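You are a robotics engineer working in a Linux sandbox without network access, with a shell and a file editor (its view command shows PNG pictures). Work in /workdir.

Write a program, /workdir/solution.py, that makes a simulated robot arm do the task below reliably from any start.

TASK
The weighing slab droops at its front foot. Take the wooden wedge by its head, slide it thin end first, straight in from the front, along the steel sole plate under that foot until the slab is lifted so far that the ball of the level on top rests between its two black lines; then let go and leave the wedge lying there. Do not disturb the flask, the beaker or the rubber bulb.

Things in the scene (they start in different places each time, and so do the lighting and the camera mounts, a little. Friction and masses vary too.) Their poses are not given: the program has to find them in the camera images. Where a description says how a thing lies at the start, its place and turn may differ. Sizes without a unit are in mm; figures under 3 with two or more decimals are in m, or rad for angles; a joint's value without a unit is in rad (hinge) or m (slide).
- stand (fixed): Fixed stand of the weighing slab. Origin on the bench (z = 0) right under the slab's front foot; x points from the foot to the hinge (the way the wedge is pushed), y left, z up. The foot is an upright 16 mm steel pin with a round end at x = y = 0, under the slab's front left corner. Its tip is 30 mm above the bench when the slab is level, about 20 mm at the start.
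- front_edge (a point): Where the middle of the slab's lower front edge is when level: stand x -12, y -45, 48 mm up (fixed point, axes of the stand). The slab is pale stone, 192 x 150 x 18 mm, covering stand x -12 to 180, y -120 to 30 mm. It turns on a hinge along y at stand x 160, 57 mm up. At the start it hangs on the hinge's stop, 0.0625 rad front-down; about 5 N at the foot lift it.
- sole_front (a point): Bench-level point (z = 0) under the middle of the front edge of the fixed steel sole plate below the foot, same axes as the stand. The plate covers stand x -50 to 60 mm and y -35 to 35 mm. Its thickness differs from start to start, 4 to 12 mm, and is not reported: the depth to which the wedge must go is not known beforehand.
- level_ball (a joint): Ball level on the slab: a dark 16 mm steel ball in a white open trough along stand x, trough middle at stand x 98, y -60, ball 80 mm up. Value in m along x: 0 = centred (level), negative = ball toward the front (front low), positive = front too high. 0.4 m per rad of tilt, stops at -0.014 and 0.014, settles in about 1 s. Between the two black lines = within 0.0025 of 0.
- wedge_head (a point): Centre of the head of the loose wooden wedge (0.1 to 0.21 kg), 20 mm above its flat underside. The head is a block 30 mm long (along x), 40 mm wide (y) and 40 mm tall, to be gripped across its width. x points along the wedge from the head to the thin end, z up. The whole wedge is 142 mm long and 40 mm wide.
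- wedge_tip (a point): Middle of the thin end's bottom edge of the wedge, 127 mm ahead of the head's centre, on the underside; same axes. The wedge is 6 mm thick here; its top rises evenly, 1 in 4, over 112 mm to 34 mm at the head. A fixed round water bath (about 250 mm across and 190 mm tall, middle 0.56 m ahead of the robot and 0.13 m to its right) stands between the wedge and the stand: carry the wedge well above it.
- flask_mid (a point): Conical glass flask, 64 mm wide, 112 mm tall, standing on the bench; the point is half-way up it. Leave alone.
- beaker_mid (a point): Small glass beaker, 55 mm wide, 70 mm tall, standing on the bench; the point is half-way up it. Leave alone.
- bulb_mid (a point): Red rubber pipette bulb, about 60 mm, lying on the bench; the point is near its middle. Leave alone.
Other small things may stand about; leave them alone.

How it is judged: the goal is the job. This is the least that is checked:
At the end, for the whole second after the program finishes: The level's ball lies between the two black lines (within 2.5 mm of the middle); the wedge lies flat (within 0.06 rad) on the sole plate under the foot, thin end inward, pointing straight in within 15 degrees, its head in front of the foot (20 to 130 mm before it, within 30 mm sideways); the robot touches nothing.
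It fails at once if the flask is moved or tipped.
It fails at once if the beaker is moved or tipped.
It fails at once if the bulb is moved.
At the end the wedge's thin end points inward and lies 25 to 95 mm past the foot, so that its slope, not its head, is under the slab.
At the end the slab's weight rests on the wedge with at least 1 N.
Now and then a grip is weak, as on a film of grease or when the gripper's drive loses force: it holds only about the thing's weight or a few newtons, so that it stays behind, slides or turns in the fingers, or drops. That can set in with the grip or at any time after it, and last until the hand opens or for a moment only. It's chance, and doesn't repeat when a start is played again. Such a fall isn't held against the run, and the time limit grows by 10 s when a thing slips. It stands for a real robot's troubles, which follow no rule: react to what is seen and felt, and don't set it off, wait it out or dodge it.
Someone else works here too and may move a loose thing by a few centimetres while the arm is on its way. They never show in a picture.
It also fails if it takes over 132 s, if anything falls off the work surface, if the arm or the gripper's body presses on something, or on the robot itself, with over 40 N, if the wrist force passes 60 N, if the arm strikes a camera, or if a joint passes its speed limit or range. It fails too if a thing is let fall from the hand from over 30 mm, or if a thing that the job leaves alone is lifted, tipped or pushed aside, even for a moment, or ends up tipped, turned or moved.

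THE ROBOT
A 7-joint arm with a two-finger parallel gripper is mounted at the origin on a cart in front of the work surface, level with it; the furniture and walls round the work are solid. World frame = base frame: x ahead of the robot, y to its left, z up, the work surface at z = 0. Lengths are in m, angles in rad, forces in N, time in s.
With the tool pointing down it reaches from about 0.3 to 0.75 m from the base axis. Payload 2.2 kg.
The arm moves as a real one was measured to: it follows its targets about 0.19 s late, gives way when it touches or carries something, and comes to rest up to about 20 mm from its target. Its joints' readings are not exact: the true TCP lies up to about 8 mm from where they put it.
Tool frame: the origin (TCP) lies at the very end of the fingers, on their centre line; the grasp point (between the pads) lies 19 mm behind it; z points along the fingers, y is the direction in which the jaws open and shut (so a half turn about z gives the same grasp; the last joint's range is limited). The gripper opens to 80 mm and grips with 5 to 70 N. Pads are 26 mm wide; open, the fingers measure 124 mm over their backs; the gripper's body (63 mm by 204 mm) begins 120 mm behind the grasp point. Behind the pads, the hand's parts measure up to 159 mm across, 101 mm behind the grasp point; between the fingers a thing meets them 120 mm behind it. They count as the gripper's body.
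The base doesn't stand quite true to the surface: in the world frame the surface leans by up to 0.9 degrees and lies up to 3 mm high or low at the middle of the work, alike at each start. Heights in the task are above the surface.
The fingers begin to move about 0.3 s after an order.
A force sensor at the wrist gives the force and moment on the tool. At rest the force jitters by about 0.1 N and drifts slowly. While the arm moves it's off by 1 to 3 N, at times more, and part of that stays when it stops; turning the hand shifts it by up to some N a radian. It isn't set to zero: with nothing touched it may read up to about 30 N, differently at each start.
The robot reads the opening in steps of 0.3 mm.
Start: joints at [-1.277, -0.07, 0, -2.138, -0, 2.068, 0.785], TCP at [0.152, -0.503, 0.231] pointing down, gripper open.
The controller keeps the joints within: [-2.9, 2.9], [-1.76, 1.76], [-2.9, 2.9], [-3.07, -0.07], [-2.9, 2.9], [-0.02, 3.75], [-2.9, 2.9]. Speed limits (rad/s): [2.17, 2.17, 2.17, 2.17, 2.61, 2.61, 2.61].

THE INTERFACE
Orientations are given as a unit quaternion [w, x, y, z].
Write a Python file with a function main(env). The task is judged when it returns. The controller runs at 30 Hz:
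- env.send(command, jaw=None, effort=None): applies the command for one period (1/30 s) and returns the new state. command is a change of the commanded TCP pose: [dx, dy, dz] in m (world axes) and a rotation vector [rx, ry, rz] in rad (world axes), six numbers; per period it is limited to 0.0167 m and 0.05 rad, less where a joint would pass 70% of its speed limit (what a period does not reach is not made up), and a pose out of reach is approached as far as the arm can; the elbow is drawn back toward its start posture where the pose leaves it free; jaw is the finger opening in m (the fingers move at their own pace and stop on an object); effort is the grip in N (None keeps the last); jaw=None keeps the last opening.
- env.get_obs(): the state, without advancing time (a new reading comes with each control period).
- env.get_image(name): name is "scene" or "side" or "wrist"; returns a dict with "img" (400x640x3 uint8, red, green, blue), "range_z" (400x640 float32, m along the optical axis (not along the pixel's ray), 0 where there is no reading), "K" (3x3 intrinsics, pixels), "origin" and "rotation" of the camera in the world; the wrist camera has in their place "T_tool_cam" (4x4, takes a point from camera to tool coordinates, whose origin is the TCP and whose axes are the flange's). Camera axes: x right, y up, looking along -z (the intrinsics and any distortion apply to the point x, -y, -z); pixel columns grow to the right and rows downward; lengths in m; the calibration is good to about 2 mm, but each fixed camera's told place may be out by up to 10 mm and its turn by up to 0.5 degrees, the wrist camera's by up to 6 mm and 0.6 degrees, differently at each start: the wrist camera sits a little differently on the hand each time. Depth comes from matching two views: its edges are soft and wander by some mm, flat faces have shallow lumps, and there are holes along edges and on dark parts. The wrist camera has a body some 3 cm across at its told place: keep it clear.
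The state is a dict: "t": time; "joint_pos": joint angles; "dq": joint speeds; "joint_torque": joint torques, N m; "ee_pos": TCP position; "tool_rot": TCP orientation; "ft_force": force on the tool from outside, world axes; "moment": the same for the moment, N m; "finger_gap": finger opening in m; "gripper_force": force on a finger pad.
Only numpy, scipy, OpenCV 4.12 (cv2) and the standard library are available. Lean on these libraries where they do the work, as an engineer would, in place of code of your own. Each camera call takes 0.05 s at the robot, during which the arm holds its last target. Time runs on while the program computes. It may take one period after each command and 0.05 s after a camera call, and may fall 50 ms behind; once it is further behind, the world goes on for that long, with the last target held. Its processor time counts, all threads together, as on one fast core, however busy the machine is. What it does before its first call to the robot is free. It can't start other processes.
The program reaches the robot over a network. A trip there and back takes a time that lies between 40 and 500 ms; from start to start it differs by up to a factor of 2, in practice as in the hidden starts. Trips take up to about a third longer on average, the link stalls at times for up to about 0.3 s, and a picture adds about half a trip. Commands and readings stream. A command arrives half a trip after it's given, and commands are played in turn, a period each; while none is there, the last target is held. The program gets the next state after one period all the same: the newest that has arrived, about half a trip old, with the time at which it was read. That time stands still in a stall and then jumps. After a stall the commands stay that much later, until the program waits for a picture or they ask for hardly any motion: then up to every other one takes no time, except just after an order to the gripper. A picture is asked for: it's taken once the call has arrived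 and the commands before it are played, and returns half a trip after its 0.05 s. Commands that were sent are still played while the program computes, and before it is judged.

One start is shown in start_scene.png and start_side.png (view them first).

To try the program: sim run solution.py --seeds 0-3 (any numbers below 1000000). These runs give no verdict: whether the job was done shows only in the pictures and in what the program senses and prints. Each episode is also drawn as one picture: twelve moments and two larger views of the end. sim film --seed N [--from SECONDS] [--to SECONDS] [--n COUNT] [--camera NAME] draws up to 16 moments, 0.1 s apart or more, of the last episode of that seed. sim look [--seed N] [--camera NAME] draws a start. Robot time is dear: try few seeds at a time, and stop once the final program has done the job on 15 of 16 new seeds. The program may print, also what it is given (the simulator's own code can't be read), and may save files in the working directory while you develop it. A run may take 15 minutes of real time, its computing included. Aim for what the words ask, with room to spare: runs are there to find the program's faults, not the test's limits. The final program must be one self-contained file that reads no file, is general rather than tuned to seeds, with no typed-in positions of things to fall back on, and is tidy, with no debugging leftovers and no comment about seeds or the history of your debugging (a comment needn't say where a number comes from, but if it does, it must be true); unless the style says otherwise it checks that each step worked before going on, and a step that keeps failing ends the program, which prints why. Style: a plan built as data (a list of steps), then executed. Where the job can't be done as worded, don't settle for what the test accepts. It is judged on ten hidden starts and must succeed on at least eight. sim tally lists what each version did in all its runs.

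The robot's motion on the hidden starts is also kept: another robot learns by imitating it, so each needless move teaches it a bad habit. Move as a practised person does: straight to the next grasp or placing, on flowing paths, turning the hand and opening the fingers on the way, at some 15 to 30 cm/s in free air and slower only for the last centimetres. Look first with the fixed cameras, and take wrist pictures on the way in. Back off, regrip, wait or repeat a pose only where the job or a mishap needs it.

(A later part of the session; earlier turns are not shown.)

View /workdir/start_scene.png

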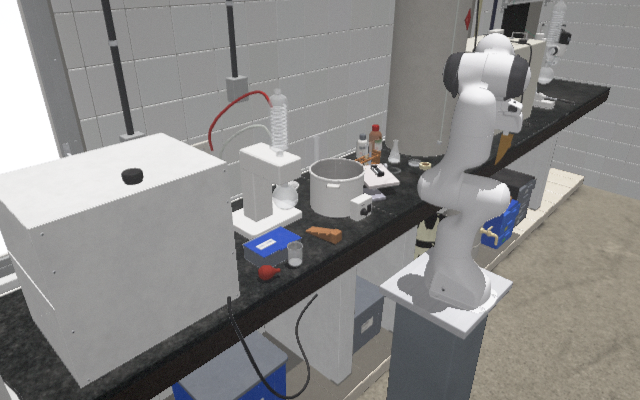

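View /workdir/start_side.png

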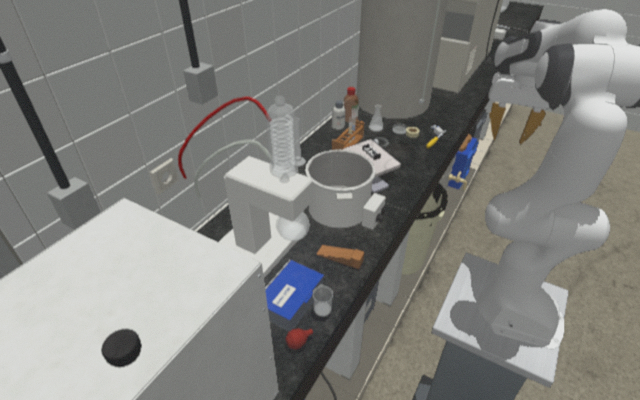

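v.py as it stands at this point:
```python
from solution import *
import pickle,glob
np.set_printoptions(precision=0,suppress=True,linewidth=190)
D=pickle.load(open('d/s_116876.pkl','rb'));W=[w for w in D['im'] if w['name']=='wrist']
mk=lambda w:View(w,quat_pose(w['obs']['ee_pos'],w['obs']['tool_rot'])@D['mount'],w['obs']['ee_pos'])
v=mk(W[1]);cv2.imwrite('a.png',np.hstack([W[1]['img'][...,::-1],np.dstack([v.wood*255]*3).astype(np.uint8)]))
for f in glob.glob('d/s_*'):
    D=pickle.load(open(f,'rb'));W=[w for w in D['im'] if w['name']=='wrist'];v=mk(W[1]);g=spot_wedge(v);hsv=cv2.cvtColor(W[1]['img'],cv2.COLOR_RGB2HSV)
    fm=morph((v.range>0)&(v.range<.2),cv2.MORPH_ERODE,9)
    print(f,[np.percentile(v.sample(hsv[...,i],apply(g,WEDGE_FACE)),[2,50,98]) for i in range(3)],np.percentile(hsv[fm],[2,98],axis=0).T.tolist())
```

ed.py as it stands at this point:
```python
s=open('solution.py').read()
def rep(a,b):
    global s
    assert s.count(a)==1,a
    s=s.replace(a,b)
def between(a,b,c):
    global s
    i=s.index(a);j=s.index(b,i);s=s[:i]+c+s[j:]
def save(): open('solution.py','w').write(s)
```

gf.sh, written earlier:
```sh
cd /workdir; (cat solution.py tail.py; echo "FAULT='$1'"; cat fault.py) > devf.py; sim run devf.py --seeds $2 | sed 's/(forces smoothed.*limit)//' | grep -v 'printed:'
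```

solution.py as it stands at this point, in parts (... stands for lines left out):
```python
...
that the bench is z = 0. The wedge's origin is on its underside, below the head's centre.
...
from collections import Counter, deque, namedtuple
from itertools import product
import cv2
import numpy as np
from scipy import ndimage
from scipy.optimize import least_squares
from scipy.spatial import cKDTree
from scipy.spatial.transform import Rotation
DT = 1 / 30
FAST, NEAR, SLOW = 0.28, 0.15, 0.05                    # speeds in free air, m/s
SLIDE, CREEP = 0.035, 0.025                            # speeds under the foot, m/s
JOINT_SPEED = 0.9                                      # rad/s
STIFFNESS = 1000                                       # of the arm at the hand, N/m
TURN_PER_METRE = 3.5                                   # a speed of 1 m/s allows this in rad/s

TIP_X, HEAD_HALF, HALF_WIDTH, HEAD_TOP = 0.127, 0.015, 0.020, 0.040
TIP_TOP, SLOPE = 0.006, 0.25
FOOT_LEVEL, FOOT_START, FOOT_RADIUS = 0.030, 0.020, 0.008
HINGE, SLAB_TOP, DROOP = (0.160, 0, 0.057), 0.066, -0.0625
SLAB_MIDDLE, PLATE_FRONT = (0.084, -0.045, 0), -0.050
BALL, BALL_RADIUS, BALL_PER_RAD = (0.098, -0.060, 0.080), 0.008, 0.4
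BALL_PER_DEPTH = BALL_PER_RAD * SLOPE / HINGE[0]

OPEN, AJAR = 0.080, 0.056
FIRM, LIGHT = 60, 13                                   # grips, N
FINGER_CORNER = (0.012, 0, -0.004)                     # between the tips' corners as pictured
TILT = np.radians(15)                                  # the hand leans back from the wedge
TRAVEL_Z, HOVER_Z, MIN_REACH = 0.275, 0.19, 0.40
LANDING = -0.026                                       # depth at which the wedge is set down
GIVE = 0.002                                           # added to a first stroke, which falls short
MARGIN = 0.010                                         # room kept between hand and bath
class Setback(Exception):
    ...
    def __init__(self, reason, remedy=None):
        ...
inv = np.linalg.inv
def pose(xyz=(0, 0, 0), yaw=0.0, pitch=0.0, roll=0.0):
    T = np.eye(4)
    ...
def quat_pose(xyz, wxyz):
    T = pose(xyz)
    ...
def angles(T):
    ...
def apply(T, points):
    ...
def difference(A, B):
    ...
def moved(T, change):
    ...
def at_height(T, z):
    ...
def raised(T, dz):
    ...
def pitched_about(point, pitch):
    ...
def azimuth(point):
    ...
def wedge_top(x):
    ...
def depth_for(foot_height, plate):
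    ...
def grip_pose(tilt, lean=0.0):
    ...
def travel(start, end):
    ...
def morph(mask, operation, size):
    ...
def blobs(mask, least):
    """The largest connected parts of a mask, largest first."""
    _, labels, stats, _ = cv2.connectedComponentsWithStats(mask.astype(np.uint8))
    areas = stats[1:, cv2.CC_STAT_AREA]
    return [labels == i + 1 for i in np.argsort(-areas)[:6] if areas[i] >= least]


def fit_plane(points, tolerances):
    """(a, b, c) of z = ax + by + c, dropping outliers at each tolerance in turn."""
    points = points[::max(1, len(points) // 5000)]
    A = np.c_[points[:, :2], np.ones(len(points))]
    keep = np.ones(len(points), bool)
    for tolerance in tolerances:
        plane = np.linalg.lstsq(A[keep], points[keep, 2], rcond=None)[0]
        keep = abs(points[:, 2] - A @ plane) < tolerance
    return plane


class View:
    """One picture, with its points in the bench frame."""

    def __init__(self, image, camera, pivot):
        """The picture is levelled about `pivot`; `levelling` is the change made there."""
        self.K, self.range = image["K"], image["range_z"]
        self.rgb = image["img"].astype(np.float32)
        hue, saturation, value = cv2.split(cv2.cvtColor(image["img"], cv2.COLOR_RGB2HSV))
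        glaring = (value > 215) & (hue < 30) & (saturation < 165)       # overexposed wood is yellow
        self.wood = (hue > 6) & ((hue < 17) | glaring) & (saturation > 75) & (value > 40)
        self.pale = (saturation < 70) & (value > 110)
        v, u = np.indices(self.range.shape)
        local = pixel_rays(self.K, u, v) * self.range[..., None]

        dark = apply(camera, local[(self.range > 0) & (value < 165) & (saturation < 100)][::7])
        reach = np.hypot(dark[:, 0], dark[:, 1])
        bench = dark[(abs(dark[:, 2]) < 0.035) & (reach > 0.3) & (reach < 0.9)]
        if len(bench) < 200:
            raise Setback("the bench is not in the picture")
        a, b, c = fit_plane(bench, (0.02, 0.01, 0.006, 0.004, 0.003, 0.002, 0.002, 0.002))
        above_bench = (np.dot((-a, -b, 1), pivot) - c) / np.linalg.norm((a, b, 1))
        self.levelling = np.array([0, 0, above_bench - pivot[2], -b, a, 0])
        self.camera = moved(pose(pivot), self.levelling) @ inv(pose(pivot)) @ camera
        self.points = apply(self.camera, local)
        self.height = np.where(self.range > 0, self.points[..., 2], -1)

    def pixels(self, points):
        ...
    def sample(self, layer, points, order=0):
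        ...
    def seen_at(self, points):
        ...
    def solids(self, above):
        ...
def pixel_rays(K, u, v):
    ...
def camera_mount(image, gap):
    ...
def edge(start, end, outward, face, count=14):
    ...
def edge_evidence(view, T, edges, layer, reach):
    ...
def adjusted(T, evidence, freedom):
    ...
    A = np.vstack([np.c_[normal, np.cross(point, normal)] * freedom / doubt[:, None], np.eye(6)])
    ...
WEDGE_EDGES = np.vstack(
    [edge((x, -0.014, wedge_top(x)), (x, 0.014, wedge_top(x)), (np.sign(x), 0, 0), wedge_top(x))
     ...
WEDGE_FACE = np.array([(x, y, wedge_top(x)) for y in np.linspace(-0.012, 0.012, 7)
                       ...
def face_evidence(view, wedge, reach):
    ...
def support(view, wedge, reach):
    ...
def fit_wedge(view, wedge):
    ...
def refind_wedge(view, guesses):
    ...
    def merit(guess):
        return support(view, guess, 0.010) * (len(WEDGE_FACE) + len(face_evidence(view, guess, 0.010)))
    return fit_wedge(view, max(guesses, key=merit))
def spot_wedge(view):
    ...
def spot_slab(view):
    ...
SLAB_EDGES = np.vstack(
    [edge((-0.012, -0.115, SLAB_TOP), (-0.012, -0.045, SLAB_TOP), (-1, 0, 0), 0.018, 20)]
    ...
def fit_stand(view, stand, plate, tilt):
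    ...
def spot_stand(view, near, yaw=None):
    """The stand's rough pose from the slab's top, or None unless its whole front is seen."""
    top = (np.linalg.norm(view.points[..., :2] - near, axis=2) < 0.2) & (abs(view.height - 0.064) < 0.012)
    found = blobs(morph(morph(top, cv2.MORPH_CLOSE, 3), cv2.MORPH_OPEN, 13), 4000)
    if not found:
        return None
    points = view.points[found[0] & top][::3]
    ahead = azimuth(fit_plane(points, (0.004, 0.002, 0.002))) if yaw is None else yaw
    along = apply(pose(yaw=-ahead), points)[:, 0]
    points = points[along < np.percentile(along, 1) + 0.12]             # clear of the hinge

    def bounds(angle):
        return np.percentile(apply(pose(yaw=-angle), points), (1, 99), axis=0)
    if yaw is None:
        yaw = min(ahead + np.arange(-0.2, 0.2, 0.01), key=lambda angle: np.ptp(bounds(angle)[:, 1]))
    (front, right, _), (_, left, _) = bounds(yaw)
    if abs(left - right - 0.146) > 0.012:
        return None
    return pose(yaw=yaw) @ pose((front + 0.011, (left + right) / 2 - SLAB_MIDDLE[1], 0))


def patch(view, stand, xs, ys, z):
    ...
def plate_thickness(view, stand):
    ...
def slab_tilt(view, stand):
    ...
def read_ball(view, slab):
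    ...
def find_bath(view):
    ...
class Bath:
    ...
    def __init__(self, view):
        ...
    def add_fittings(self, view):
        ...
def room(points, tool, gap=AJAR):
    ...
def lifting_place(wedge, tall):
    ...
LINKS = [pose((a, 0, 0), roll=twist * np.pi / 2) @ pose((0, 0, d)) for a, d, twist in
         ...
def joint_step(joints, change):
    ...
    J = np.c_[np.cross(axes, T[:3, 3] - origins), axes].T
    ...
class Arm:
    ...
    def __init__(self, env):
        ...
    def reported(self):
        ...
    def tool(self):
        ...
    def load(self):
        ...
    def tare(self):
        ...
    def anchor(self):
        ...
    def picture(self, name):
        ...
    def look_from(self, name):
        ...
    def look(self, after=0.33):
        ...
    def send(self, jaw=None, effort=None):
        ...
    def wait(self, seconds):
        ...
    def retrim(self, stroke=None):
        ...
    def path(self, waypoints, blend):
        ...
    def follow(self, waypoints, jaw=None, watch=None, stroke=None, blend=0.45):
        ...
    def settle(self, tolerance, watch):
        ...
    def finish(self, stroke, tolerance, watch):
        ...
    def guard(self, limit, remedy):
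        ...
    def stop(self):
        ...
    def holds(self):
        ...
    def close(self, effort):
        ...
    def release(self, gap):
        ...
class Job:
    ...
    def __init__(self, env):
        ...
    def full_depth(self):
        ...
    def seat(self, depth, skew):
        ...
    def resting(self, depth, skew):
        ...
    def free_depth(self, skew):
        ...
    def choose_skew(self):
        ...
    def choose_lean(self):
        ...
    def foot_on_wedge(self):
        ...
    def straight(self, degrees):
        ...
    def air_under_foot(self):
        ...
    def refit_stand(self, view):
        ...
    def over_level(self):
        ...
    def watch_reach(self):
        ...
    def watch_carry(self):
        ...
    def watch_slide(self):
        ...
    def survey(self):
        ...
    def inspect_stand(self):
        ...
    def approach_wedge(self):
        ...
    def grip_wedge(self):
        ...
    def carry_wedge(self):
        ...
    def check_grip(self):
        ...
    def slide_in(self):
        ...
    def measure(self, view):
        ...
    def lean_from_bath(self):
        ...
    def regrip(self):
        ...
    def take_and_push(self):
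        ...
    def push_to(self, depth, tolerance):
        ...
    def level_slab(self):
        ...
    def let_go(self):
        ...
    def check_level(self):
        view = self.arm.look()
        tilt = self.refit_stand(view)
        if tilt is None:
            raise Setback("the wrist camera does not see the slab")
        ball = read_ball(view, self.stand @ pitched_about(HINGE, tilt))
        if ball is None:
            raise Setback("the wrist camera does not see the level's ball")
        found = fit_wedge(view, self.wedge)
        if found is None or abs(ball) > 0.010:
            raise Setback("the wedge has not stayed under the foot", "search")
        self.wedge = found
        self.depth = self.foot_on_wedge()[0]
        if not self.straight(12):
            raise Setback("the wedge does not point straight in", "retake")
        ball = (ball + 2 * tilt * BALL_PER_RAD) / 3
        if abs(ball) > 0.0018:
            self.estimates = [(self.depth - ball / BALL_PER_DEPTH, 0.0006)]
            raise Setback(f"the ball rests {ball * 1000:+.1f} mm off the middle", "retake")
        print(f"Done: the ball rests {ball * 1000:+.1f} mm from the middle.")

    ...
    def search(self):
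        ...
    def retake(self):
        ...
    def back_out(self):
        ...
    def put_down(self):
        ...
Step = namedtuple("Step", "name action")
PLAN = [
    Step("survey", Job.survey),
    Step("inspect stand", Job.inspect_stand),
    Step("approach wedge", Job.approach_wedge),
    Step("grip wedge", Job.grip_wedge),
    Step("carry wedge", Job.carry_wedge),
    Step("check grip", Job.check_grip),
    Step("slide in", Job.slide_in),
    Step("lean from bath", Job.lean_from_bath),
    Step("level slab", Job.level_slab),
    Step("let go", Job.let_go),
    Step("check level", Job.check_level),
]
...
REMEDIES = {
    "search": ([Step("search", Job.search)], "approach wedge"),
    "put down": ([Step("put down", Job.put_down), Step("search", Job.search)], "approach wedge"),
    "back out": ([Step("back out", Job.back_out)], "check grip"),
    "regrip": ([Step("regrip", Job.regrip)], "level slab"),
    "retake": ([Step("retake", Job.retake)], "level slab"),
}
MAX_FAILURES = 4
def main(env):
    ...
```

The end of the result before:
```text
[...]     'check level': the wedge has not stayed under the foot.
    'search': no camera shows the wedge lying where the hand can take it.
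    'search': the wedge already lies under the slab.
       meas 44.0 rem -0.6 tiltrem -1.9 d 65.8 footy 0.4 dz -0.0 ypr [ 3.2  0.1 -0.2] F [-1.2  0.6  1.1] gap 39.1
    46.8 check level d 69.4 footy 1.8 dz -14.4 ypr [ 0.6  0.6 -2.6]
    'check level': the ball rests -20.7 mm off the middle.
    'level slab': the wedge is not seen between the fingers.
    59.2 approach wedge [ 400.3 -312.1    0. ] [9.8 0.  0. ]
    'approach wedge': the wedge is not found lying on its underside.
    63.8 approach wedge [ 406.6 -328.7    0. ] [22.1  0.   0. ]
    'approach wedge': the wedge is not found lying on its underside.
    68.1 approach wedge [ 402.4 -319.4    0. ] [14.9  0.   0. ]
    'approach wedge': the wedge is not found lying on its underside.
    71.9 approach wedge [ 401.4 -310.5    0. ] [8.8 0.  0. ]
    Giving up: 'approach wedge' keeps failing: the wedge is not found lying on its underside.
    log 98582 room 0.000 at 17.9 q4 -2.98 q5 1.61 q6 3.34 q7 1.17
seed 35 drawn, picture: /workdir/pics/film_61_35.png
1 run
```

```bash
cd /workdir; cat > v.py <<'E'
from solution import *
import pickle
np.set_printoptions(precision=3,suppress=True,linewidth=190)
D=pickle.load(open('d/s_98582.pkl','rb'))
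mk=lambda w:View(w,quat_pose(w['obs']['ee_pos'],w['obs']['tool_rot'])@D['mount'],w['obs']['ee_pos'])
W=[w for w in D['im'] if w['name']=='wrist'];im=[]
for w in W[6:15]:
    v=mk(w);print(w['obs']['t'],v.levelling,w['stand'][:2,3],w['obs']['joint_pos'])
    a=w['img'][...,::-1].copy();a[abs(v.height)<.002,0]=255;cv2.putText(a,'%.1f'%w['obs']['t'],(5,25),0,.8,(0,255,0),2);im.append(a)
cv2.imwrite('a.png',np.vstack([np.hstack(im[i:i+3]) for i in range(0,9,3)]))
E
python3 v.py; sim film --seed 33 --from 12 --to 24 --n 12 --camera side
```

View /workdir/a.png

```text
29.8667 [ 0.     0.    -0.006  0.023 -0.008  0.   ] [ 0.502 -0.301] [-0.886  0.197  0.204 -2.671 -0.407  3.281  0.856]
34.3833 [ 0.     0.    -0.023 -0.028  0.024  0.   ] [ 0.503 -0.302] [-2.326  0.307  1.718 -2.392 -0.503  2.581  0.905]
36.1833 [ 0.     0.    -0.024 -0.028  0.022  0.   ] [ 0.494 -0.312] [-2.326  0.307  1.718 -2.392 -0.492  2.581  0.896]
39.1083 [ 0.     0.    -0.01   0.033 -0.003  0.   ] [ 0.494 -0.312] [-2.356  0.394  1.729 -2.338 -0.429  2.486  0.776]
44.05 [ 0.     0.    -0.007  0.026 -0.005  0.   ] [ 0.498 -0.307] [-1.489  0.242  0.834 -2.494 -0.025  2.842  0.478]
46.775 [ 0.     0.    -0.022 -0.031  0.013  0.   ] [ 0.501 -0.306] [-1.124 -0.076  0.524 -2.411  0.142  2.627  0.414]
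53.6333 [ 0.     0.    -0.007  0.026 -0.007  0.   ] [ 0.492 -0.311] [-0.792  0.229  0.152 -2.358  0.45   2.711  0.085]
56.8583 [ 0.     0.    -0.007  0.028 -0.012  0.   ] [ 0.492 -0.311] [-0.789  0.032  0.083 -2.345  0.419  2.502  0.085]
59.225 [ 0.     0.    -0.008  0.028 -0.014  0.   ] [ 0.495 -0.306] [-0.77  -0.081  0.02  -2.556  0.363  2.596 -0.423]
picture: /workdir/pics/part_0_33.png
```

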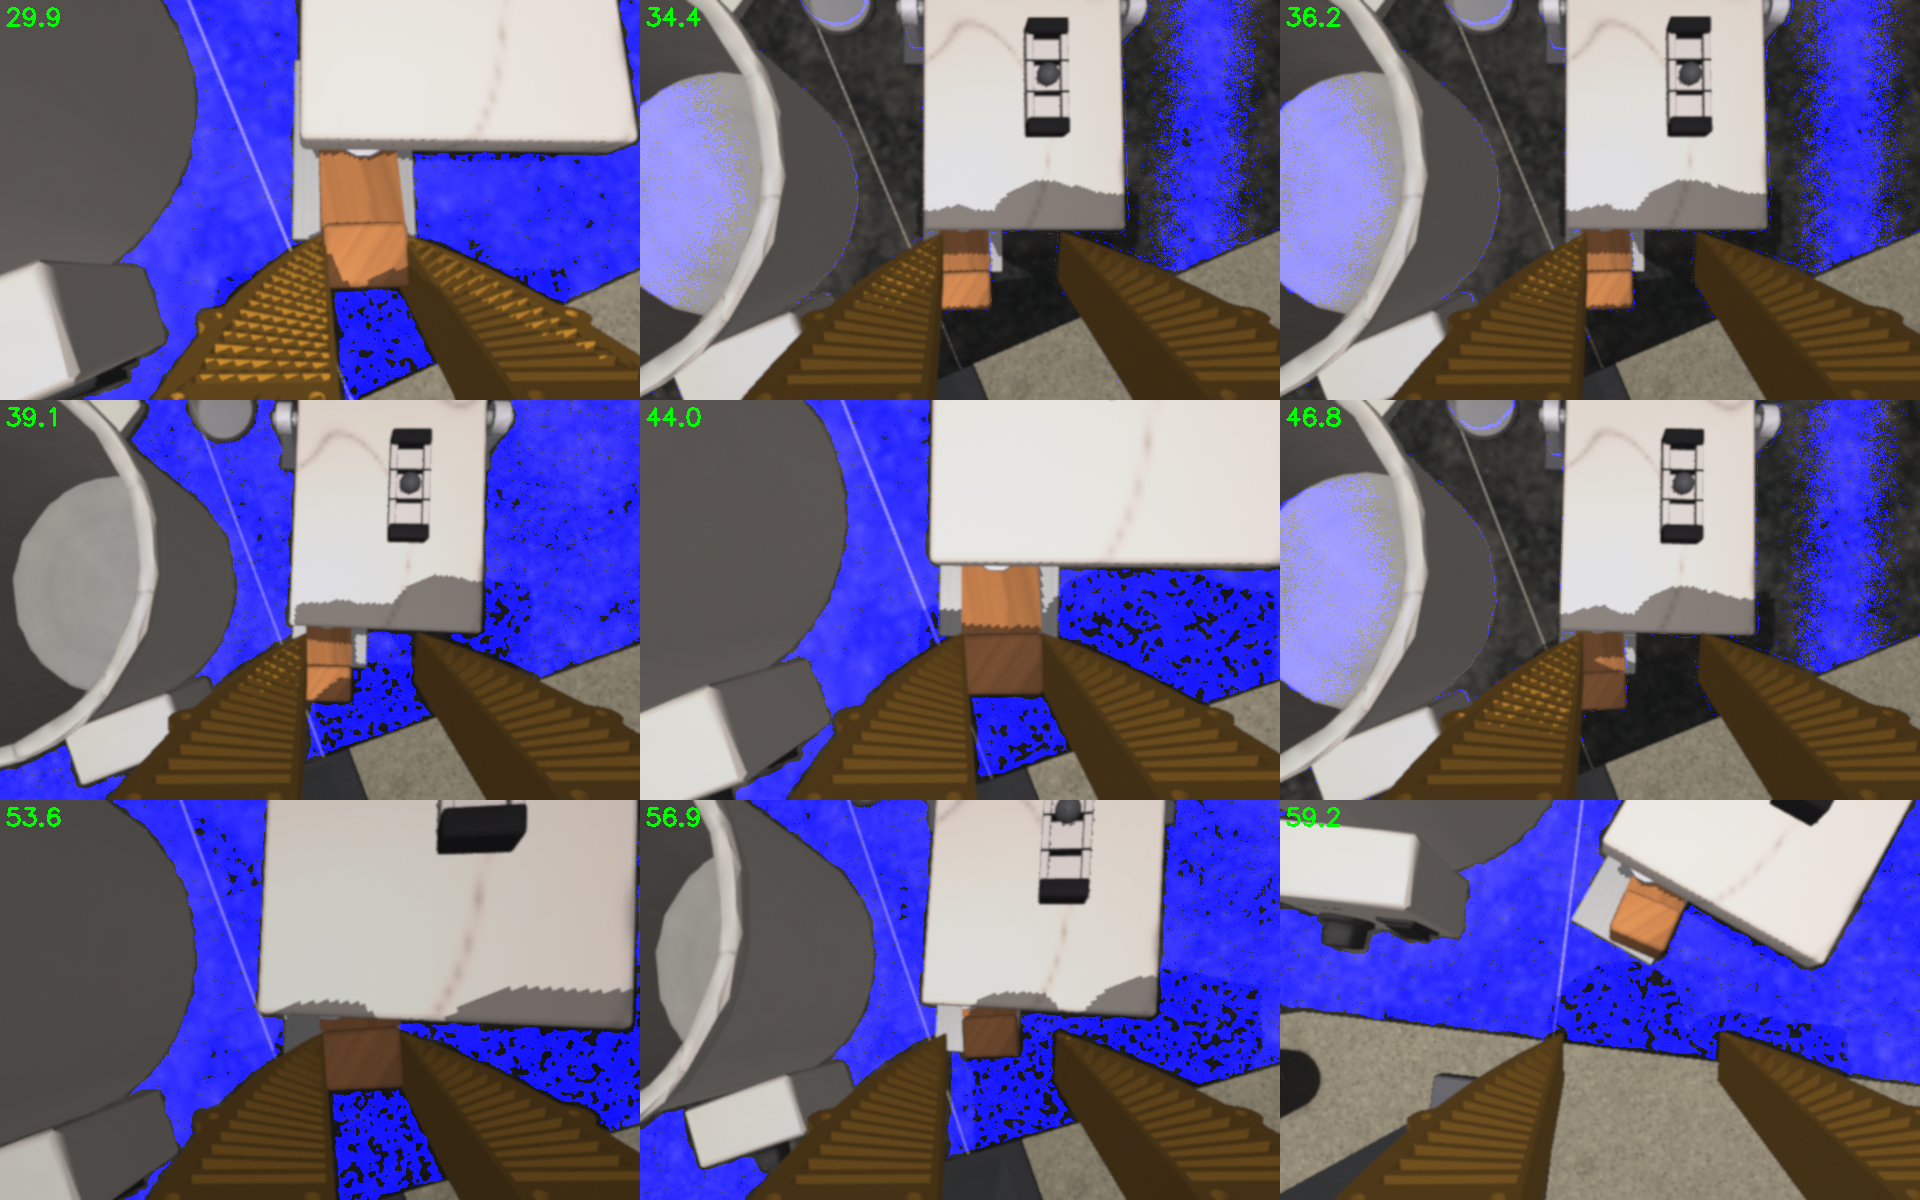

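```bash
cd /workdir; python3 - <<'E'
from ed import *
between("def fit_plane","class View",'''def fit_plane(points, tolerance):
    """(a, b, c) of z = ax + by + c for the plane with many points on it and few below it."""
    points = points[::max(1, len(points) // 5000)]
    A, z = np.c_[points[:, :2], np.ones(len(points))], points[:, 2]
    picks = np.random.default_rng(0).integers(len(points), size=(150, 3))
    planes = (np.linalg.pinv(A[picks]) @ z[picks, None])[..., 0]
    over = z[::5] - planes @ A[::5].T
    plane = planes[np.argmax((abs(over) < tolerance).sum(1) - 2 * (over < -2 * tolerance).sum(1))]
    for _ in range(5):
        keep = abs(z - A @ plane) < tolerance
        plane = np.linalg.lstsq(A[keep], z[keep], rcond=None)[0]
    return plane


''')
rep("fit_plane(bench, (0.02, 0.01, 0.006, 0.004, 0.003, 0.002, 0.002, 0.002))","fit_plane(bench, 0.0022)")
rep("fit_plane(points, (0.004, 0.002, 0.002))","fit_plane(points, 0.002)")
rep("""        found = fit_wedge(view, self.wedge)
        if found is None or abs""","""        if abs(ball - np.clip(tilt * BALL_PER_RAD, -BALL_STOP, BALL_STOP)) > 0.004:
            raise Setback("the ball's place and the slab's tilt do not agree")
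        found = fit_wedge(view, self.wedge)
        if found is None or abs""")
rep("BALL, BALL_RADIUS, BALL_PER_RAD = (0.098, -0.060, 0.080), 0.008, 0.4","BALL, BALL_RADIUS, BALL_STOP, BALL_PER_RAD = (0.098, -0.060, 0.080), 0.008, 0.014, 0.4")
rep("""    points = view.points[found[0] & top][::3]
""","""    points = view.points[found[0] & top][::3]
""")
save()
E
cat > v.py <<'E'
from solution import *
import pickle,glob
np.set_printoptions(precision=3,suppress=True,linewidth=190)
L=[];Fx=[]
for f in glob.glob('d/s_*')+glob.glob('old/s_*'):
    D=pickle.load(open(f,'rb'))
    for w in D['im']:
        if w['name']=='wrist':L.append(View(w,quat_pose(w['obs']['ee_pos'],w['obs']['tool_rot'])@D['mount'],w['obs']['ee_pos']).levelling[2:5])
    s=D['im'][0];v=View(s,quat_pose(s['origin'],s['rotation']),(0,0,0));Fx.append(v.levelling[2:5]);W=spot_wedge(v);m=spot_slab(v);w=D['im'][1]
    v=View(w,quat_pose(w['obs']['ee_pos'],w['obs']['tool_rot'])@D['mount'],w['obs']['ee_pos']);S=spot_stand(v,m);t=plate_thickness(v,S);S2=fit_stand(v,S,t,DROOP)
    print(W[:2,3],round(np.degrees(angles(W)[0])),difference(S,S2)[[0,1,5]],round((t-D['plate'])*1e3,1))
for f in glob.glob('d/[qr]_*'):
    d=pickle.load(open(f,'rb'))
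    for n in('side','scene'):
        s=d[n];v=View(s,quat_pose(s['origin'],s['rotation']),(0,0,0));Fx.append(v.levelling[2:5]);W=spot_wedge(v)
        if W is None or abs(angles(W)[0])>.6 or spot_slab(v) is None:print('bad',f,n)
print(len(L),np.min(L,0),np.max(L,0),np.min(Fx,0),np.max(Fx,0))
E
OMP_NUM_THREADS=1 python3 v.py
```

View /workdir/pics/part_0_33.png

```bash
cd /workdir; sed -n '1,50p;/- the steps/,$p' solution.py; awk 'length>100{print FNR": "length}' solution.py
```

```text
[0.422 0.061] -18 [-0.001 -0.001  0.016] 0.0
[0.446 0.063] -21 [-0.001 -0.001  0.03 ] 0.0
[0.442 0.054] 6 [ 0.003 -0.003 -0.007] 0.0
[0.445 0.058] -21 [ 0.003 -0.    -0.043] 0.0
[0.416 0.063] 9 [ 0.001 -0.    -0.021] -0.0
[0.441 0.084] 14 [ 0.001 -0.001 -0.018] -0.0
[0.435 0.049] -4 [-0.    -0.003  0.031] 0.0
[0.419 0.071] 29 [ 0.003 -0.002 -0.029] 0.0
[0.413 0.095] -10 [ 0.    -0.001  0.008] 0.0
[0.416 0.058] 21 [ 0.002 -0.002 -0.012] -0.1
[0.432 0.1  ] 9 [ 0.001 -0.002  0.017] 0.1
[0.418 0.102] -20 [ 0.001 -0.001  0.017] -0.0
[0.438 0.089] -11 [ 0.001 -0.     0.001] -0.0
[0.428 0.034] -8 [ 0.001 -0.001 -0.009] 0.0
[0.431 0.056] 4 [-0.004 -0.001  0.044] -0.0
[0.423 0.08 ] -2 [ 0.003  0.001 -0.057] -0.0
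[0.439 0.078] 23 [ 0.002 -0.001 -0.005] -0.0
[0.444 0.061] 22 [-0.001 -0.002  0.037] -0.0
[0.429 0.065] -21 [ 0.003 -0.002 -0.019] 0.0
[0.439 0.072] 6 [ 0.001 -0.002  0.012] 0.0
[0.441 0.084] 14 [ 0.002 -0.002 -0.002] 0.2
[0.413 0.095] -10 [ 0.002 -0.001 -0.003] 0.0
[0.422 0.062] -29 [ 0.004 -0.002 -0.019] 0.0
[0.431 0.057] 4 [ 0.004 -0.    -0.024] -0.1
[0.467 0.091] -25 [ 0.003 -0.002 -0.021] 0.0
bad d/r_508284.pkl scene
bad d/q_510454.pkl scene
bad d/q_515400.pkl scene
bad d/r_504330.pkl scene
bad d/r_512861.pkl scene
bad d/r_496628.pkl scene
bad d/r_521316.pkl scene
bad d/r_530424.pkl scene
239 [-0.013  0.017 -0.026] [0.002 0.049 0.008] [-0.16  -0.149 -2.437] [0.218 1.345 0.283]
```

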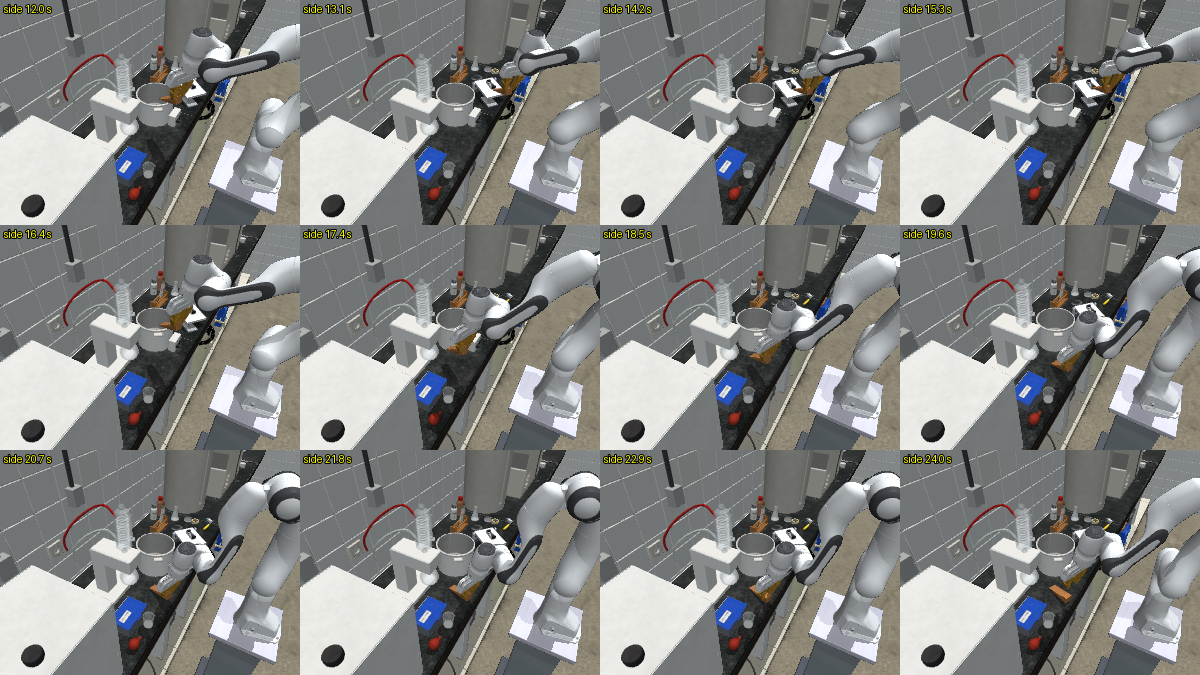

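```text
"""Level the weighing slab by sliding the wooden wedge under its front foot.

Poses are 4x4 matrices in a bench frame: the robot's frame, levelled in each picture so
that the bench is z = 0. The wedge's origin is on its underside, below the head's centre.
The job is the list PLAN at the end of the file.
"""
from collections import Counter, deque, namedtuple
from itertools import product

import cv2
import numpy as np
from scipy import ndimage
from scipy.optimize import least_squares
from scipy.spatial import cKDTree
from scipy.spatial.transform import Rotation

DT = 1 / 30
FAST, NEAR, SLOW = 0.28, 0.15, 0.05                    # speeds in free air, m/s
SLIDE, CREEP = 0.035, 0.025                            # speeds under the foot, m/s
JOINT_SPEED = 0.9                                      # rad/s
STIFFNESS = 1000                                       # of the arm at the hand, N/m
TURN_PER_METRE = 3.5                                   # a speed of 1 m/s allows this in rad/s

TIP_X, HEAD_HALF, HALF_WIDTH, HEAD_TOP = 0.127, 0.015, 0.020, 0.040
TIP_TOP, SLOPE = 0.006, 0.25
FOOT_LEVEL, FOOT_START, FOOT_RADIUS = 0.030, 0.020, 0.008
HINGE, SLAB_TOP, DROOP = (0.160, 0, 0.057), 0.066, -0.0625
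SLAB_MIDDLE, PLATE_FRONT = (0.084, -0.045, 0), -0.050
BALL, BALL_RADIUS, BALL_STOP, BALL_PER_RAD = (0.098, -0.060, 0.080), 0.008, 0.014, 0.4
BALL_PER_DEPTH = BALL_PER_RAD * SLOPE / HINGE[0]

OPEN, AJAR = 0.080, 0.056
FIRM, LIGHT = 60, 13                                   # grips, N
FINGER_CORNER = (0.012, 0, -0.004)                     # between the tips' corners as pictured
TILT = np.radians(15)                                  # the hand leans back from the wedge
TRAVEL_Z, HOVER_Z, MIN_REACH = 0.275, 0.19, 0.40
LANDING = -0.026                                       # depth at which the wedge is set down
GIVE = 0.002                                           # added to a first stroke, which falls short
MARGIN = 0.010                                         # room kept between hand and bath


class Setback(Exception):
    """A step did not work; `remedy` names the entry of REMEDIES to go on with."""

    def __init__(self, reason, remedy=None):
        super().__init__(reason)
        self.remedy = remedy


# ---------------------------------------------------------------- geometry
# ---------------------------------------------------------------- the steps

class Job:
    """What is known so far, and the steps that act on it."""

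    def __init__(self, env):
        self.arm = Arm(env)
        self.wedge = self.origin = None       # the wedge now, and where it was first picked up
        self.slab_middle = self.stand = self.plate = None
        self.bath = self.tall = self.near_wedge = None        # things to keep clear of
        self.hold = None                      # the tool in the wedge's frame
        self.leaning = False                  # whether that hold leans away from the bath
        self.one_stroke = True                # whether that hold can reach the full depth
        self.skew = 0.0                       # the wedge's turn away from the bath
        self.depth = None                     # how far the tip is past the foot
        self.estimates = []                   # (depth at which the slab is level, its doubt)

    # Where the wedge and the hand have to be.

    @property
    def full_depth(self):
        depths, doubts = np.transpose(self.estimates)
        return np.average(depths, weights=doubts ** -2)

    def seat(self, depth, skew):
        """The wedge flat on the plate. Near the bath it keeps a little to the right."""
        side = -0.003 if skew or self.leaning else 0
        return self.stand @ pose((0, side, self.plate), skew) @ pose((depth - TIP_X, 0, 0))

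    def resting(self, depth, skew):
        """Like `seat`, but tipped over the plate's edge as far as the foot and bench allow."""
        slack = max(0, depth_for(FOOT_START, self.plate) - depth) * SLOPE
        pivot = TIP_X - depth + PLATE_FRONT
        tip = min(slack / -PLATE_FRONT, self.plate / (pivot + HEAD_HALF))
        return self.seat(depth, skew) @ pitched_about((pivot, 0, 0), -tip)

    def free_depth(self, skew):
        """How far the present hold can take the wedge before the hand nears the bath."""
        landing = self.seat(LANDING, skew) @ self.hold
        reached = LANDING
        if all(room(self.bath.points, raised(landing, z)) > MARGIN for z in (0.02, 0.05, 0.09)):
            for depth in np.linspace(LANDING, self.full_depth, 16):
                if room(self.bath.points, self.seat(depth, skew) @ self.hold) < MARGIN:
                    break
                reached = depth
        return reached

    def choose_skew(self):
        """The least skew that allows one stroke, or else that gets the tip under the foot."""
        for skews, needed in (((0, 2, 4), self.full_depth), (range(0, 28, 2), 0.008)):
            for skew in np.radians(skews):
                if self.free_depth(skew) >= needed:
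                    return skew
        raise Setback("the bath leaves the hand no room in front of the stand", "put down")

    def choose_lean(self):
        """The quickest hold to reach that leans far enough from the bath to finish the stroke."""
        for skew, most, margin in ((0, 22, 0.012), (3, 24, 0.012), (6, 28, 0.010), (6, 30, 0.003)):
            way = difference(self.seat(self.full_depth + 0.004, np.radians(skew)), self.wedge)
            places = [moved(self.wedge, share * way) for share in (1, 0.5, 0)]
            options = []
            for uprighting in (0.25, 0.5, 0.7):
                for lean in np.radians([0, *range(8, most + 1, 2)]):
                    hold = grip_pose(TILT - uprighting * lean, lean)
                    if all(room(self.bath.points, place @ hold) > margin for place in places):
                        periods = len(self.arm.path([(self.wedge @ hold, NEAR)], blend=0.1))
                        options.append((periods, hold, lean > 0))
                        break
            if options:
                _, self.hold, self.leaning = min(options, key=lambda option: option[0])
                self.skew = np.radians(skew)
                return
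        raise Setback("the bath leaves the hand no room at the wedge's head")

    def foot_on_wedge(self):
        """How far the tip is past the foot, and how far the foot is off the centre line."""
        x, y, _ = (inv(self.wedge) @ self.stand)[:3, 3]
        return TIP_X - x, y

    def straight(self, degrees):
        return abs(angles(inv(self.stand) @ self.wedge)[0]) < np.radians(degrees)

    def air_under_foot(self):
        """How far the foot will sink when the wedge, now held a little askew, lies flat."""
        _, pitch, roll = angles(self.wedge)
        pitch = min(pitch, max(0, self.wedge[2, 3] - self.plate + 0.0003) / TIP_X)
        depth, aside = self.foot_on_wedge()
        air = max(pitch * depth, pitch * PLATE_FRONT) + abs(roll) * HALF_WIDTH + roll * aside
        return max(0, air - 0.0002)           # noise in the angles alone gives about this much

    def refit_stand(self, view):
        """Find the stand anew, as the arm's own error changes with its posture; returns its tilt."""
        stand = self.stand
        rough = spot_stand(view, apply(stand, SLAB_MIDDLE)[:2], angles(stand)[0])
        if rough is not None and 0.006 < np.linalg.norm(difference(rough, stand)) < 0.04:
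            stand = rough
        tilt = slab_tilt(view, stand)
        stand = fit_stand(view, stand, self.plate, DROOP if tilt is None else tilt)
        self.wedge, self.stand = stand @ inv(self.stand) @ self.wedge, stand
        return tilt

    @property
    def over_level(self):
        """From here the wrist camera sees both the ball and the wedge."""
        return self.stand @ pose((-0.025, -0.02, 0.16), 0, -TILT, np.pi)

    # Watches, called while the arm moves.

    def watch_reach(self):
        self.arm.guard(15, "search")

    def watch_carry(self):
        if not self.arm.holds():
            raise Setback("the wedge slipped out of the fingers", "search")

    def watch_slide(self):
        self.arm.guard(28, "regrip" if self.leaning else "back out")
        self.watch_carry()

    # The plan's steps.

    def survey(self):
        for name in ("side", "scene"):
            view = self.arm.look_from(name)
            if self.tall is None:
                points = view.solids(above=0.11)
                self.tall = cKDTree(points[points[:, 0] > MIN_REACH, :2])
            if self.wedge is None:
                self.wedge = spot_wedge(view)
            if self.slab_middle is None:
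                self.slab_middle = spot_slab(view)
            if self.wedge is not None and self.slab_middle is not None:
                return
        raise Setback("the fixed cameras do not show both the wedge and the slab")

    def inspect_stand(self):
        """On the way to the wedge, picture the stand and the bath beside it."""
        reach = min(np.linalg.norm(self.slab_middle) - 0.15, 0.53)
        lookout = pose(yaw=azimuth(self.slab_middle)) @ pose((reach, 0.08, TRAVEL_Z), 0.1, -TILT, np.pi)
        self.arm.follow([(lookout, FAST)], OPEN)
        view = self.arm.look()
        stand = spot_stand(view, self.slab_middle)
        self.plate = None if stand is None else plate_thickness(view, stand)
        if self.plate is None:
            raise Setback("the wrist camera does not see the slab and its sole plate")
        self.stand = fit_stand(view, stand, self.plate, DROOP)
        self.estimates = [(depth_for(FOOT_LEVEL, self.plate), 0.002)]
        self.bath = Bath(view)

    def approach_wedge(self):
        """Stop just above the head and look again, since someone may have moved the wedge."""
        for _ in range(3):
            above = self.wedge @ grip_pose(TILT) @ pose((0, 0, -0.09))
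            self.arm.follow(travel(self.arm.tool, above),
                            OPEN if room(self.bath.points, above, OPEN) > MARGIN else AJAR)
            view = self.arm.look()
            guess = spot_wedge(view)
            guess = self.wedge if guess is None else guess
            found = fit_wedge(view, guess)
            shift = np.linalg.norm(difference(guess, self.wedge)[:2])
            if found is not None and shift < 0.06:
                self.wedge = found
                self.near_wedge = view.solids(above=found[2, 3] + HEAD_TOP + 0.007)
                return
            if shift < 0.005:
                break
            self.wedge = guess
        raise Setback("the wedge is not found lying on its underside", "search")

    def grip_wedge(self):
        """Grip the head, tilting further back or opening less where the room is tight."""
        options = [(grip_pose(TILT + extra), gap)
                   for extra in np.radians([0, 3, 6, 9, 12]) for gap in (OPEN, 0.068, AJAR)]
        around = np.vstack([self.bath.points, self.near_wedge])
        rooms = [min(room(around, self.wedge @ hold, gap), 0.007) for hold, gap in options]
        if max(rooms) < 0.002:
            raise Setback("the wedge lies too close to something else to be gripped")
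        (self.hold, gap), self.leaning = options[np.argmax(rooms)], False
        grip = self.wedge @ self.hold
        self.arm.tare()
        self.arm.follow([(grip @ pose((0, 0, -0.055)), NEAR), (grip @ pose((0, 0, -0.025)), NEAR),
                         (grip, SLOW)], gap, self.watch_reach)
        self.arm.settle(0.007, self.watch_reach)
        self.arm.close(FIRM)
        if self.origin is None:
            self.origin = self.wedge

    def carry_wedge(self):
        self.skew = self.choose_skew()
        shaft = lifting_place(self.wedge, self.tall) @ self.hold
        hover = at_height(self.seat(LANDING, self.skew), HOVER_Z) @ self.hold
        self.arm.follow([(raised(self.arm.tool, 0.025), NEAR), (raised(shaft, 0.07), FAST),
                         *travel(shaft, hover)], watch=self.watch_carry)

    def check_grip(self):
        view = self.arm.look()
        self.watch_carry()
        self.refit_stand(view)
        expected = self.arm.tool @ inv(self.hold)
        found = refind_wedge(view, [expected @ pitched_about((0, 0, 0.027), pitch)
                                    for pitch in np.arange(-0.12, 0.5, 0.06)])
        if found is None or np.any(abs(difference(found, expected)) > [0.014] * 3 + [0.15] * 3):
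            raise Setback("the wedge has shifted in the fingers", "put down")
        self.hold = inv(found) @ self.arm.tool
        self.bath.add_fittings(view)
        self.arm.tare()

    def slide_in(self):
        self.skew = self.choose_skew()
        free = self.free_depth(self.skew)
        self.one_stroke = free >= self.full_depth
        self.depth = self.full_depth + GIVE if self.one_stroke else min(free, self.full_depth - 0.025)
        tip_down = pose(pitch=0.015) @ self.hold
        landing, inward = self.seat(LANDING, self.skew) @ tip_down, self.stand[:3, 0]
        self.arm.follow([(raised(landing, 0.09), FAST), (raised(landing, 0.022), NEAR),
                         (landing, SLOW), (self.seat(0.002, self.skew) @ tip_down, CREEP),
                         (self.resting(self.depth, self.skew) @ self.hold, SLIDE)],
                        watch=self.watch_slide, stroke=inward)
        self.arm.finish(inward, np.clip(self.depth - 0.006, 0.004, 0.02), self.watch_slide)

    def measure(self, view):
        """Find the wedge on the plate; returns how much farther it has to go."""
        expected = self.arm.tool @ inv(self.hold)
        guesses = [expected @ pose((slip, 0, 0)) for slip in np.arange(0.02, -0.07, -0.005)]
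        found = refind_wedge(view, guesses)
        if found is None:
            raise Setback("the wedge is not seen between the fingers", "search")
        tilt = self.refit_stand(view)
        self.wedge = found
        self.depth, aside = self.foot_on_wedge()
        lifted = tilt is not None and tilt > DROOP + 0.012
        if abs(aside) > 0.016 or (not lifted and self.depth > self.full_depth - 0.018):
            raise Setback("the wedge is passing beside the foot", "back out")
        if lifted:
            air = self.air_under_foot()
            remaining = (air - tilt * HINGE[0]) / SLOPE
            self.estimates.append((self.depth + remaining, 0.0008 + 0.3 * air / SLOPE))
        return self.full_depth - self.depth

    def lean_from_bath(self):
        """Where the hand's wide body would meet the bath, go on with the hand leaning away."""
        if not self.one_stroke:
            self.regrip()

    def regrip(self):
        self.arm.release(AJAR)
        self.measure(self.arm.look(after=0))
        self.choose_lean()
        self.arm.follow([(self.wedge @ self.hold, NEAR)], AJAR + 0.008, self.watch_reach)
        self.take_and_push()

    def take_and_push(self):
        self.arm.wait(self.arm.delay / 2)
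        self.arm.settle(0.005, self.watch_reach)
        self.arm.close(LIGHT if self.leaning else FIRM)
        if self.depth < self.full_depth - 0.012:
            self.push_to(self.full_depth + GIVE, 0.02)

    def push_to(self, depth, tolerance):
        stroke = self.stand[:3, 0] * np.sign(depth - self.depth)
        speed = SLIDE if abs(depth - self.depth) > 0.02 else CREEP
        path = [(self.seat(depth, self.skew) @ self.hold, speed)]
        if self.depth < 0.003:
            path.insert(0, (self.seat(self.depth - 0.003, self.skew) @ self.hold, SLIDE))
        self.arm.follow(path, watch=self.watch_slide, stroke=stroke, blend=0.3)
        self.arm.finish(stroke, tolerance, self.watch_slide)

    def level_slab(self):
        """Close in on the depth from the low side, checking with the wrist camera."""
        taken = self.hold[:3, 3].copy()
        for _ in range(7):
            remaining = self.measure(self.arm.look(after=0.2))
            if abs(remaining) < 0.0021 and self.straight(9):
                return
            held = apply(inv(self.wedge), self.arm.tool[:3, 3])
            if np.linalg.norm(held - taken) > 0.011:
                raise Setback("the fingers slid along the wedge", "regrip")
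            self.hold[:3, 3] = held
            if remaining < 0:
                self.push_to(self.full_depth - 0.008, 0.006)
            else:
                self.push_to(self.full_depth, 0.0024)
        raise Setback("the wedge does not reach its depth", "regrip")

    def let_go(self):
        self.arm.release(AJAR + 0.004)
        clear = moved(self.arm.goal, self.arm.levelling) @ pose((0, 0, -0.04))
        self.arm.follow([(clear, NEAR), (raised(clear, 0.04), FAST), (self.over_level, FAST)])

    def check_level(self):
        view = self.arm.look()
        tilt = self.refit_stand(view)
        if tilt is None:
            raise Setback("the wrist camera does not see the slab")
        ball = read_ball(view, self.stand @ pitched_about(HINGE, tilt))
        if ball is None:
            raise Setback("the wrist camera does not see the level's ball")
        if abs(ball - np.clip(tilt * BALL_PER_RAD, -BALL_STOP, BALL_STOP)) > 0.004:
            raise Setback("the ball's place and the slab's tilt do not agree")
        found = fit_wedge(view, self.wedge)
        if found is None or abs(ball) > 0.010:
            raise Setback("the wedge has not stayed under the foot", "search")
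        self.wedge = found
        self.depth = self.foot_on_wedge()[0]
        if not self.straight(12):
            raise Setback("the wedge does not point straight in", "retake")
        ball = (ball + 2 * tilt * BALL_PER_RAD) / 3
        if abs(ball) > 0.0018:
            self.estimates = [(self.depth - ball / BALL_PER_DEPTH, 0.0006)]
            raise Setback(f"the ball rests {ball * 1000:+.1f} mm off the middle", "retake")
        print(f"Done: the ball rests {ball * 1000:+.1f} mm from the middle.")

    # The remedies' steps.

    def search(self):
        """Open the hand, draw it back and look for the wedge, from close by at first."""
        self.arm.tare()
        self.arm.release(AJAR)
        if self.arm.tool[2, 3] < 0.1:
            self.arm.follow([(self.arm.tool @ pose((0, 0, self.arm.tool[2, 3] - 0.13)), NEAR)])
        view = self.arm.look()
        self.refit_stand(view)
        seated = refind_wedge(view, [self.resting(depth, skew) for skew in (0, 0.1, 0.2, 0.3)
                                     for depth in np.arange(-0.015, 0.09, 0.007)])
        if seated is not None:
            self.wedge = seated
            self.depth = self.foot_on_wedge()[0]
            if self.depth > LANDING + 0.006:
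                raise Setback("the wedge already lies under the slab", "retake")
            return
        found = spot_wedge(view)
        for name in ("side", "scene"):
            if found is None:
                found = spot_wedge(self.arm.look_from(name))
        if found is None or np.cos(angles(found)[0] - azimuth(found[:3, 3])) < -0.2:
            self.arm.follow(travel(self.arm.tool, self.over_level))
            raise Setback("no camera shows the wedge lying where the hand can take it")
        self.wedge = found

    def retake(self):
        self.choose_lean()
        grip = self.wedge @ self.hold
        clear = grip @ pose((0, 0, -0.06))
        self.arm.tare()
        self.arm.follow([(raised(clear, 0.03), FAST), (clear, NEAR), (grip, SLOW)],
                        AJAR + 0.008, self.watch_reach)
        self.take_and_push()

    def back_out(self):
        if not self.arm.holds():
            self.arm.close(FIRM)
        landing = self.seat(LANDING - 0.01, self.skew) @ self.hold
        self.arm.follow([(landing, SLOW), (raised(landing, 0.02), SLOW),
                         (raised(landing, HOVER_Z), FAST)], watch=self.watch_carry)

    def put_down(self):
        """Lay the wedge back where it came from. A drooping one swings flat in a light grip."""
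        place = lifting_place(self.origin, self.tall)
        place[:2, 3] *= (MIN_REACH + 0.02) / np.hypot(*place[:2, 3])
        start = place @ pose((0.05, 0, 0.13)) @ self.hold
        self.arm.follow(travel(self.arm.tool, start), watch=self.watch_carry)
        self.arm.send(effort=6)
        self.arm.follow([(raised(place @ self.hold, z), SLOW) for z in (0.08, 0.008)],
                        watch=self.watch_reach)
        self.arm.settle(0.006, self.watch_reach)


Step = namedtuple("Step", "name action")

PLAN = [
    Step("survey", Job.survey),
    Step("inspect stand", Job.inspect_stand),
    Step("approach wedge", Job.approach_wedge),
    Step("grip wedge", Job.grip_wedge),
    Step("carry wedge", Job.carry_wedge),
    Step("check grip", Job.check_grip),
    Step("slide in", Job.slide_in),
    Step("lean from bath", Job.lean_from_bath),
    Step("level slab", Job.level_slab),
    Step("let go", Job.let_go),
    Step("check level", Job.check_level),
]

# For each remedy: its own steps, and the step at which the plan is taken up again.
REMEDIES = {
    "search": ([Step("search", Job.search)], "approach wedge"),
    "put down": ([Step("put down", Job.put_down), Step("search", Job.search)], "approach wedge"),
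    "back out": ([Step("back out", Job.back_out)], "check grip"),
    "regrip": ([Step("regrip", Job.regrip)], "level slab"),
    "retake": ([Step("retake", Job.retake)], "level slab"),
}
MAX_FAILURES = 4


def main(env):
    job, steps, failures = Job(env), list(PLAN), Counter()
    while steps:
        step = steps[0]
        try:
            step.action(job)
            steps.pop(0)
        except Setback as setback:
            failures[step.name] += 1
            if failures[step.name] == MAX_FAILURES:
                print(f"Giving up: '{step.name}' keeps failing: {setback}.")
                return
            print(f"'{step.name}': {setback}.")
            job.arm.stop()
            if setback.remedy:
                remedy, resume = REMEDIES[setback.remedy]
                steps = remedy + PLAN[[name for name, _ in PLAN].index(resume):]
310: 103
362: 106
582: 101
775: 101
822: 104
895: 102
```

```bash
cd /workdir; python3 - <<'E'
from ed import *
rep("for the plane with many points on it and few below it.","for a near-level plane with many points on it, few below.")
rep("""    over = z[::5] - planes @ A[::5].T
    plane = planes[np.argmax((abs(over) < tolerance).sum(1) - 2 * (over < -2 * tolerance).sum(1))]
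""","""    over = z[::5] - planes @ A[::5].T
    votes = (abs(over) < tolerance).sum(1) - 0.5 * (over < -2 * tolerance).sum(1)
    plane = planes[np.argmax(np.where(np.hypot(*planes.T[:2]) < 0.08, votes, -np.inf))]
""")
rep("size=(150, 3)","size=(250, 3)")
rep("""        return support(view, guess, 0.010) * (len(WEDGE_FACE) + len(face_evidence(view, guess, 0.010)))
""","""        seen = len(face_evidence(view, guess, 0.010)) / len(WEDGE_FACE)
        return support(view, guess, 0.010) * (1 + seen)
""")
rep("""    top = (np.linalg.norm(view.points[..., :2] - near, axis=2) < 0.2) & (abs(view.height - 0.064) < 0.012)
""","""    around = np.linalg.norm(view.points[..., :2] - near, axis=2) < 0.2
    top = around & (abs(view.height - 0.064) < 0.012)
""")
rep("Find the stand anew, as the arm's own error changes with its posture; returns its tilt.","Find the stand anew, as the arm's error varies with posture. Returns the slab's tilt.")
rep("""        lookout = pose(yaw=azimuth(self.slab_middle)) @ pose((reach, 0.08, TRAVEL_Z), 0.1, -TILT, np.pi)
        self.arm.follow([(lookout, FAST)], OPEN)
""","""        lookout = pose((reach, next(self.vantages), TRAVEL_Z), 0.1, -TILT, np.pi)
        self.arm.follow([(pose(yaw=azimuth(self.slab_middle)) @ lookout, FAST)], OPEN)
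""")
rep("        self.estimates = []  ","        self.vantages = cycle((0.08, 0.04, 0.12))     # left of the slab, for each try at seeing it\n        self.estimates = []  ")
rep("import product","import cycle, product")
rep("""        self.depth = self.full_depth + GIVE if self.one_stroke else min(free, self.full_depth - 0.025)
""","""        self.depth = free + GIVE if self.one_stroke else min(free, self.full_depth - 0.025)
""")
save()
E
OMP_NUM_THREADS=1 python3 v.py | tail -8; awk 'length>100{print FNR": "length}' solution.py; sh gf.sh F 35
```

```text
[0.429 0.065] -21 [ 0.003 -0.002 -0.019] 0.0
[0.439 0.071] 6 [ 0.001 -0.002  0.012] 0.0
[0.441 0.084] 14 [ 0.002 -0.002 -0.002] 0.2
[0.413 0.095] -10 [ 0.002 -0.001 -0.003] 0.0
[0.422 0.062] -29 [ 0.004 -0.002 -0.019] 0.0
[0.431 0.057] 4 [ 0.004 -0.    -0.024] -0.1
[0.467 0.091] -25 [ 0.003 -0.002 -0.021] 0.0
239 [-0.013  0.017 -0.026] [0.002 0.049 0.008] [-0.015  0.001 -0.027] [0.036 0.025 0.048]
585: 101
seed 35: ran (58.24 s, 0.55 s of it while the program computed)
  peaks : {'wrist_N': 13.59, 'joint_speed': 0.65}; upsets: ['wedge was moved 22 mm at 4.7 s']
    3.1 inspect stand [ 498.9 -304.3] -21 t 7.5 delay 0.48
    6.1 approach wedge [452.5  50.3  -0.1] [26.4 -0.  -0.2]
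    'grip wedge': the hand met something in its way.
    12.0 approach wedge [463.   54.9   0.1] [24.7 -0.  -0.3]
    20.6 check grip hold [ 4.  0. 13.] [  0. -21.  -0.]
    'check grip': the wedge has shifted in the fingers.
    32.2 approach wedge [418.   44.7  -0.1] [ 3.4 -0.1 -0.9]
    'carry wedge': the wedge slipped out of the fingers.
    40.2 approach wedge [424.2  48.1  -0.1] [ 2.  -0.2 -0.3]
    46.8 check grip hold [ 5.4  0.5 17.3] [ -1.2 -15.8  -0.6]
    51.5 slide in skew 2 depth 67/65
       meas 52.2 rem 10.1 tiltrem 9.7 d 55.5 footy 4.5 dz 0.2 ypr [ 1.2  0.2 -0.7] F [-5.4 -0.3  3.6] gap 36.5
       meas 53.9 rem 0.2 tiltrem -0.4 d 65.7 footy 2.1 dz -0.0 ypr [ 1.6 -0.2  0.5] F [-5.3 -0.5  2.7] gap 36.5
    Done: the ball rests +0.2 mm from the middle.
    56.6 check level d 66.9 footy 2.0 dz -0.1 ypr [ 1.7 -0.4  0.6]
    log 98582 room 0.002 at 16.5 q4 -3.06 q5 1.28 q6 3.27 q7 1.41
seed 35 drawn, picture: /workdir/pics/film_62_35.png
1 run
```

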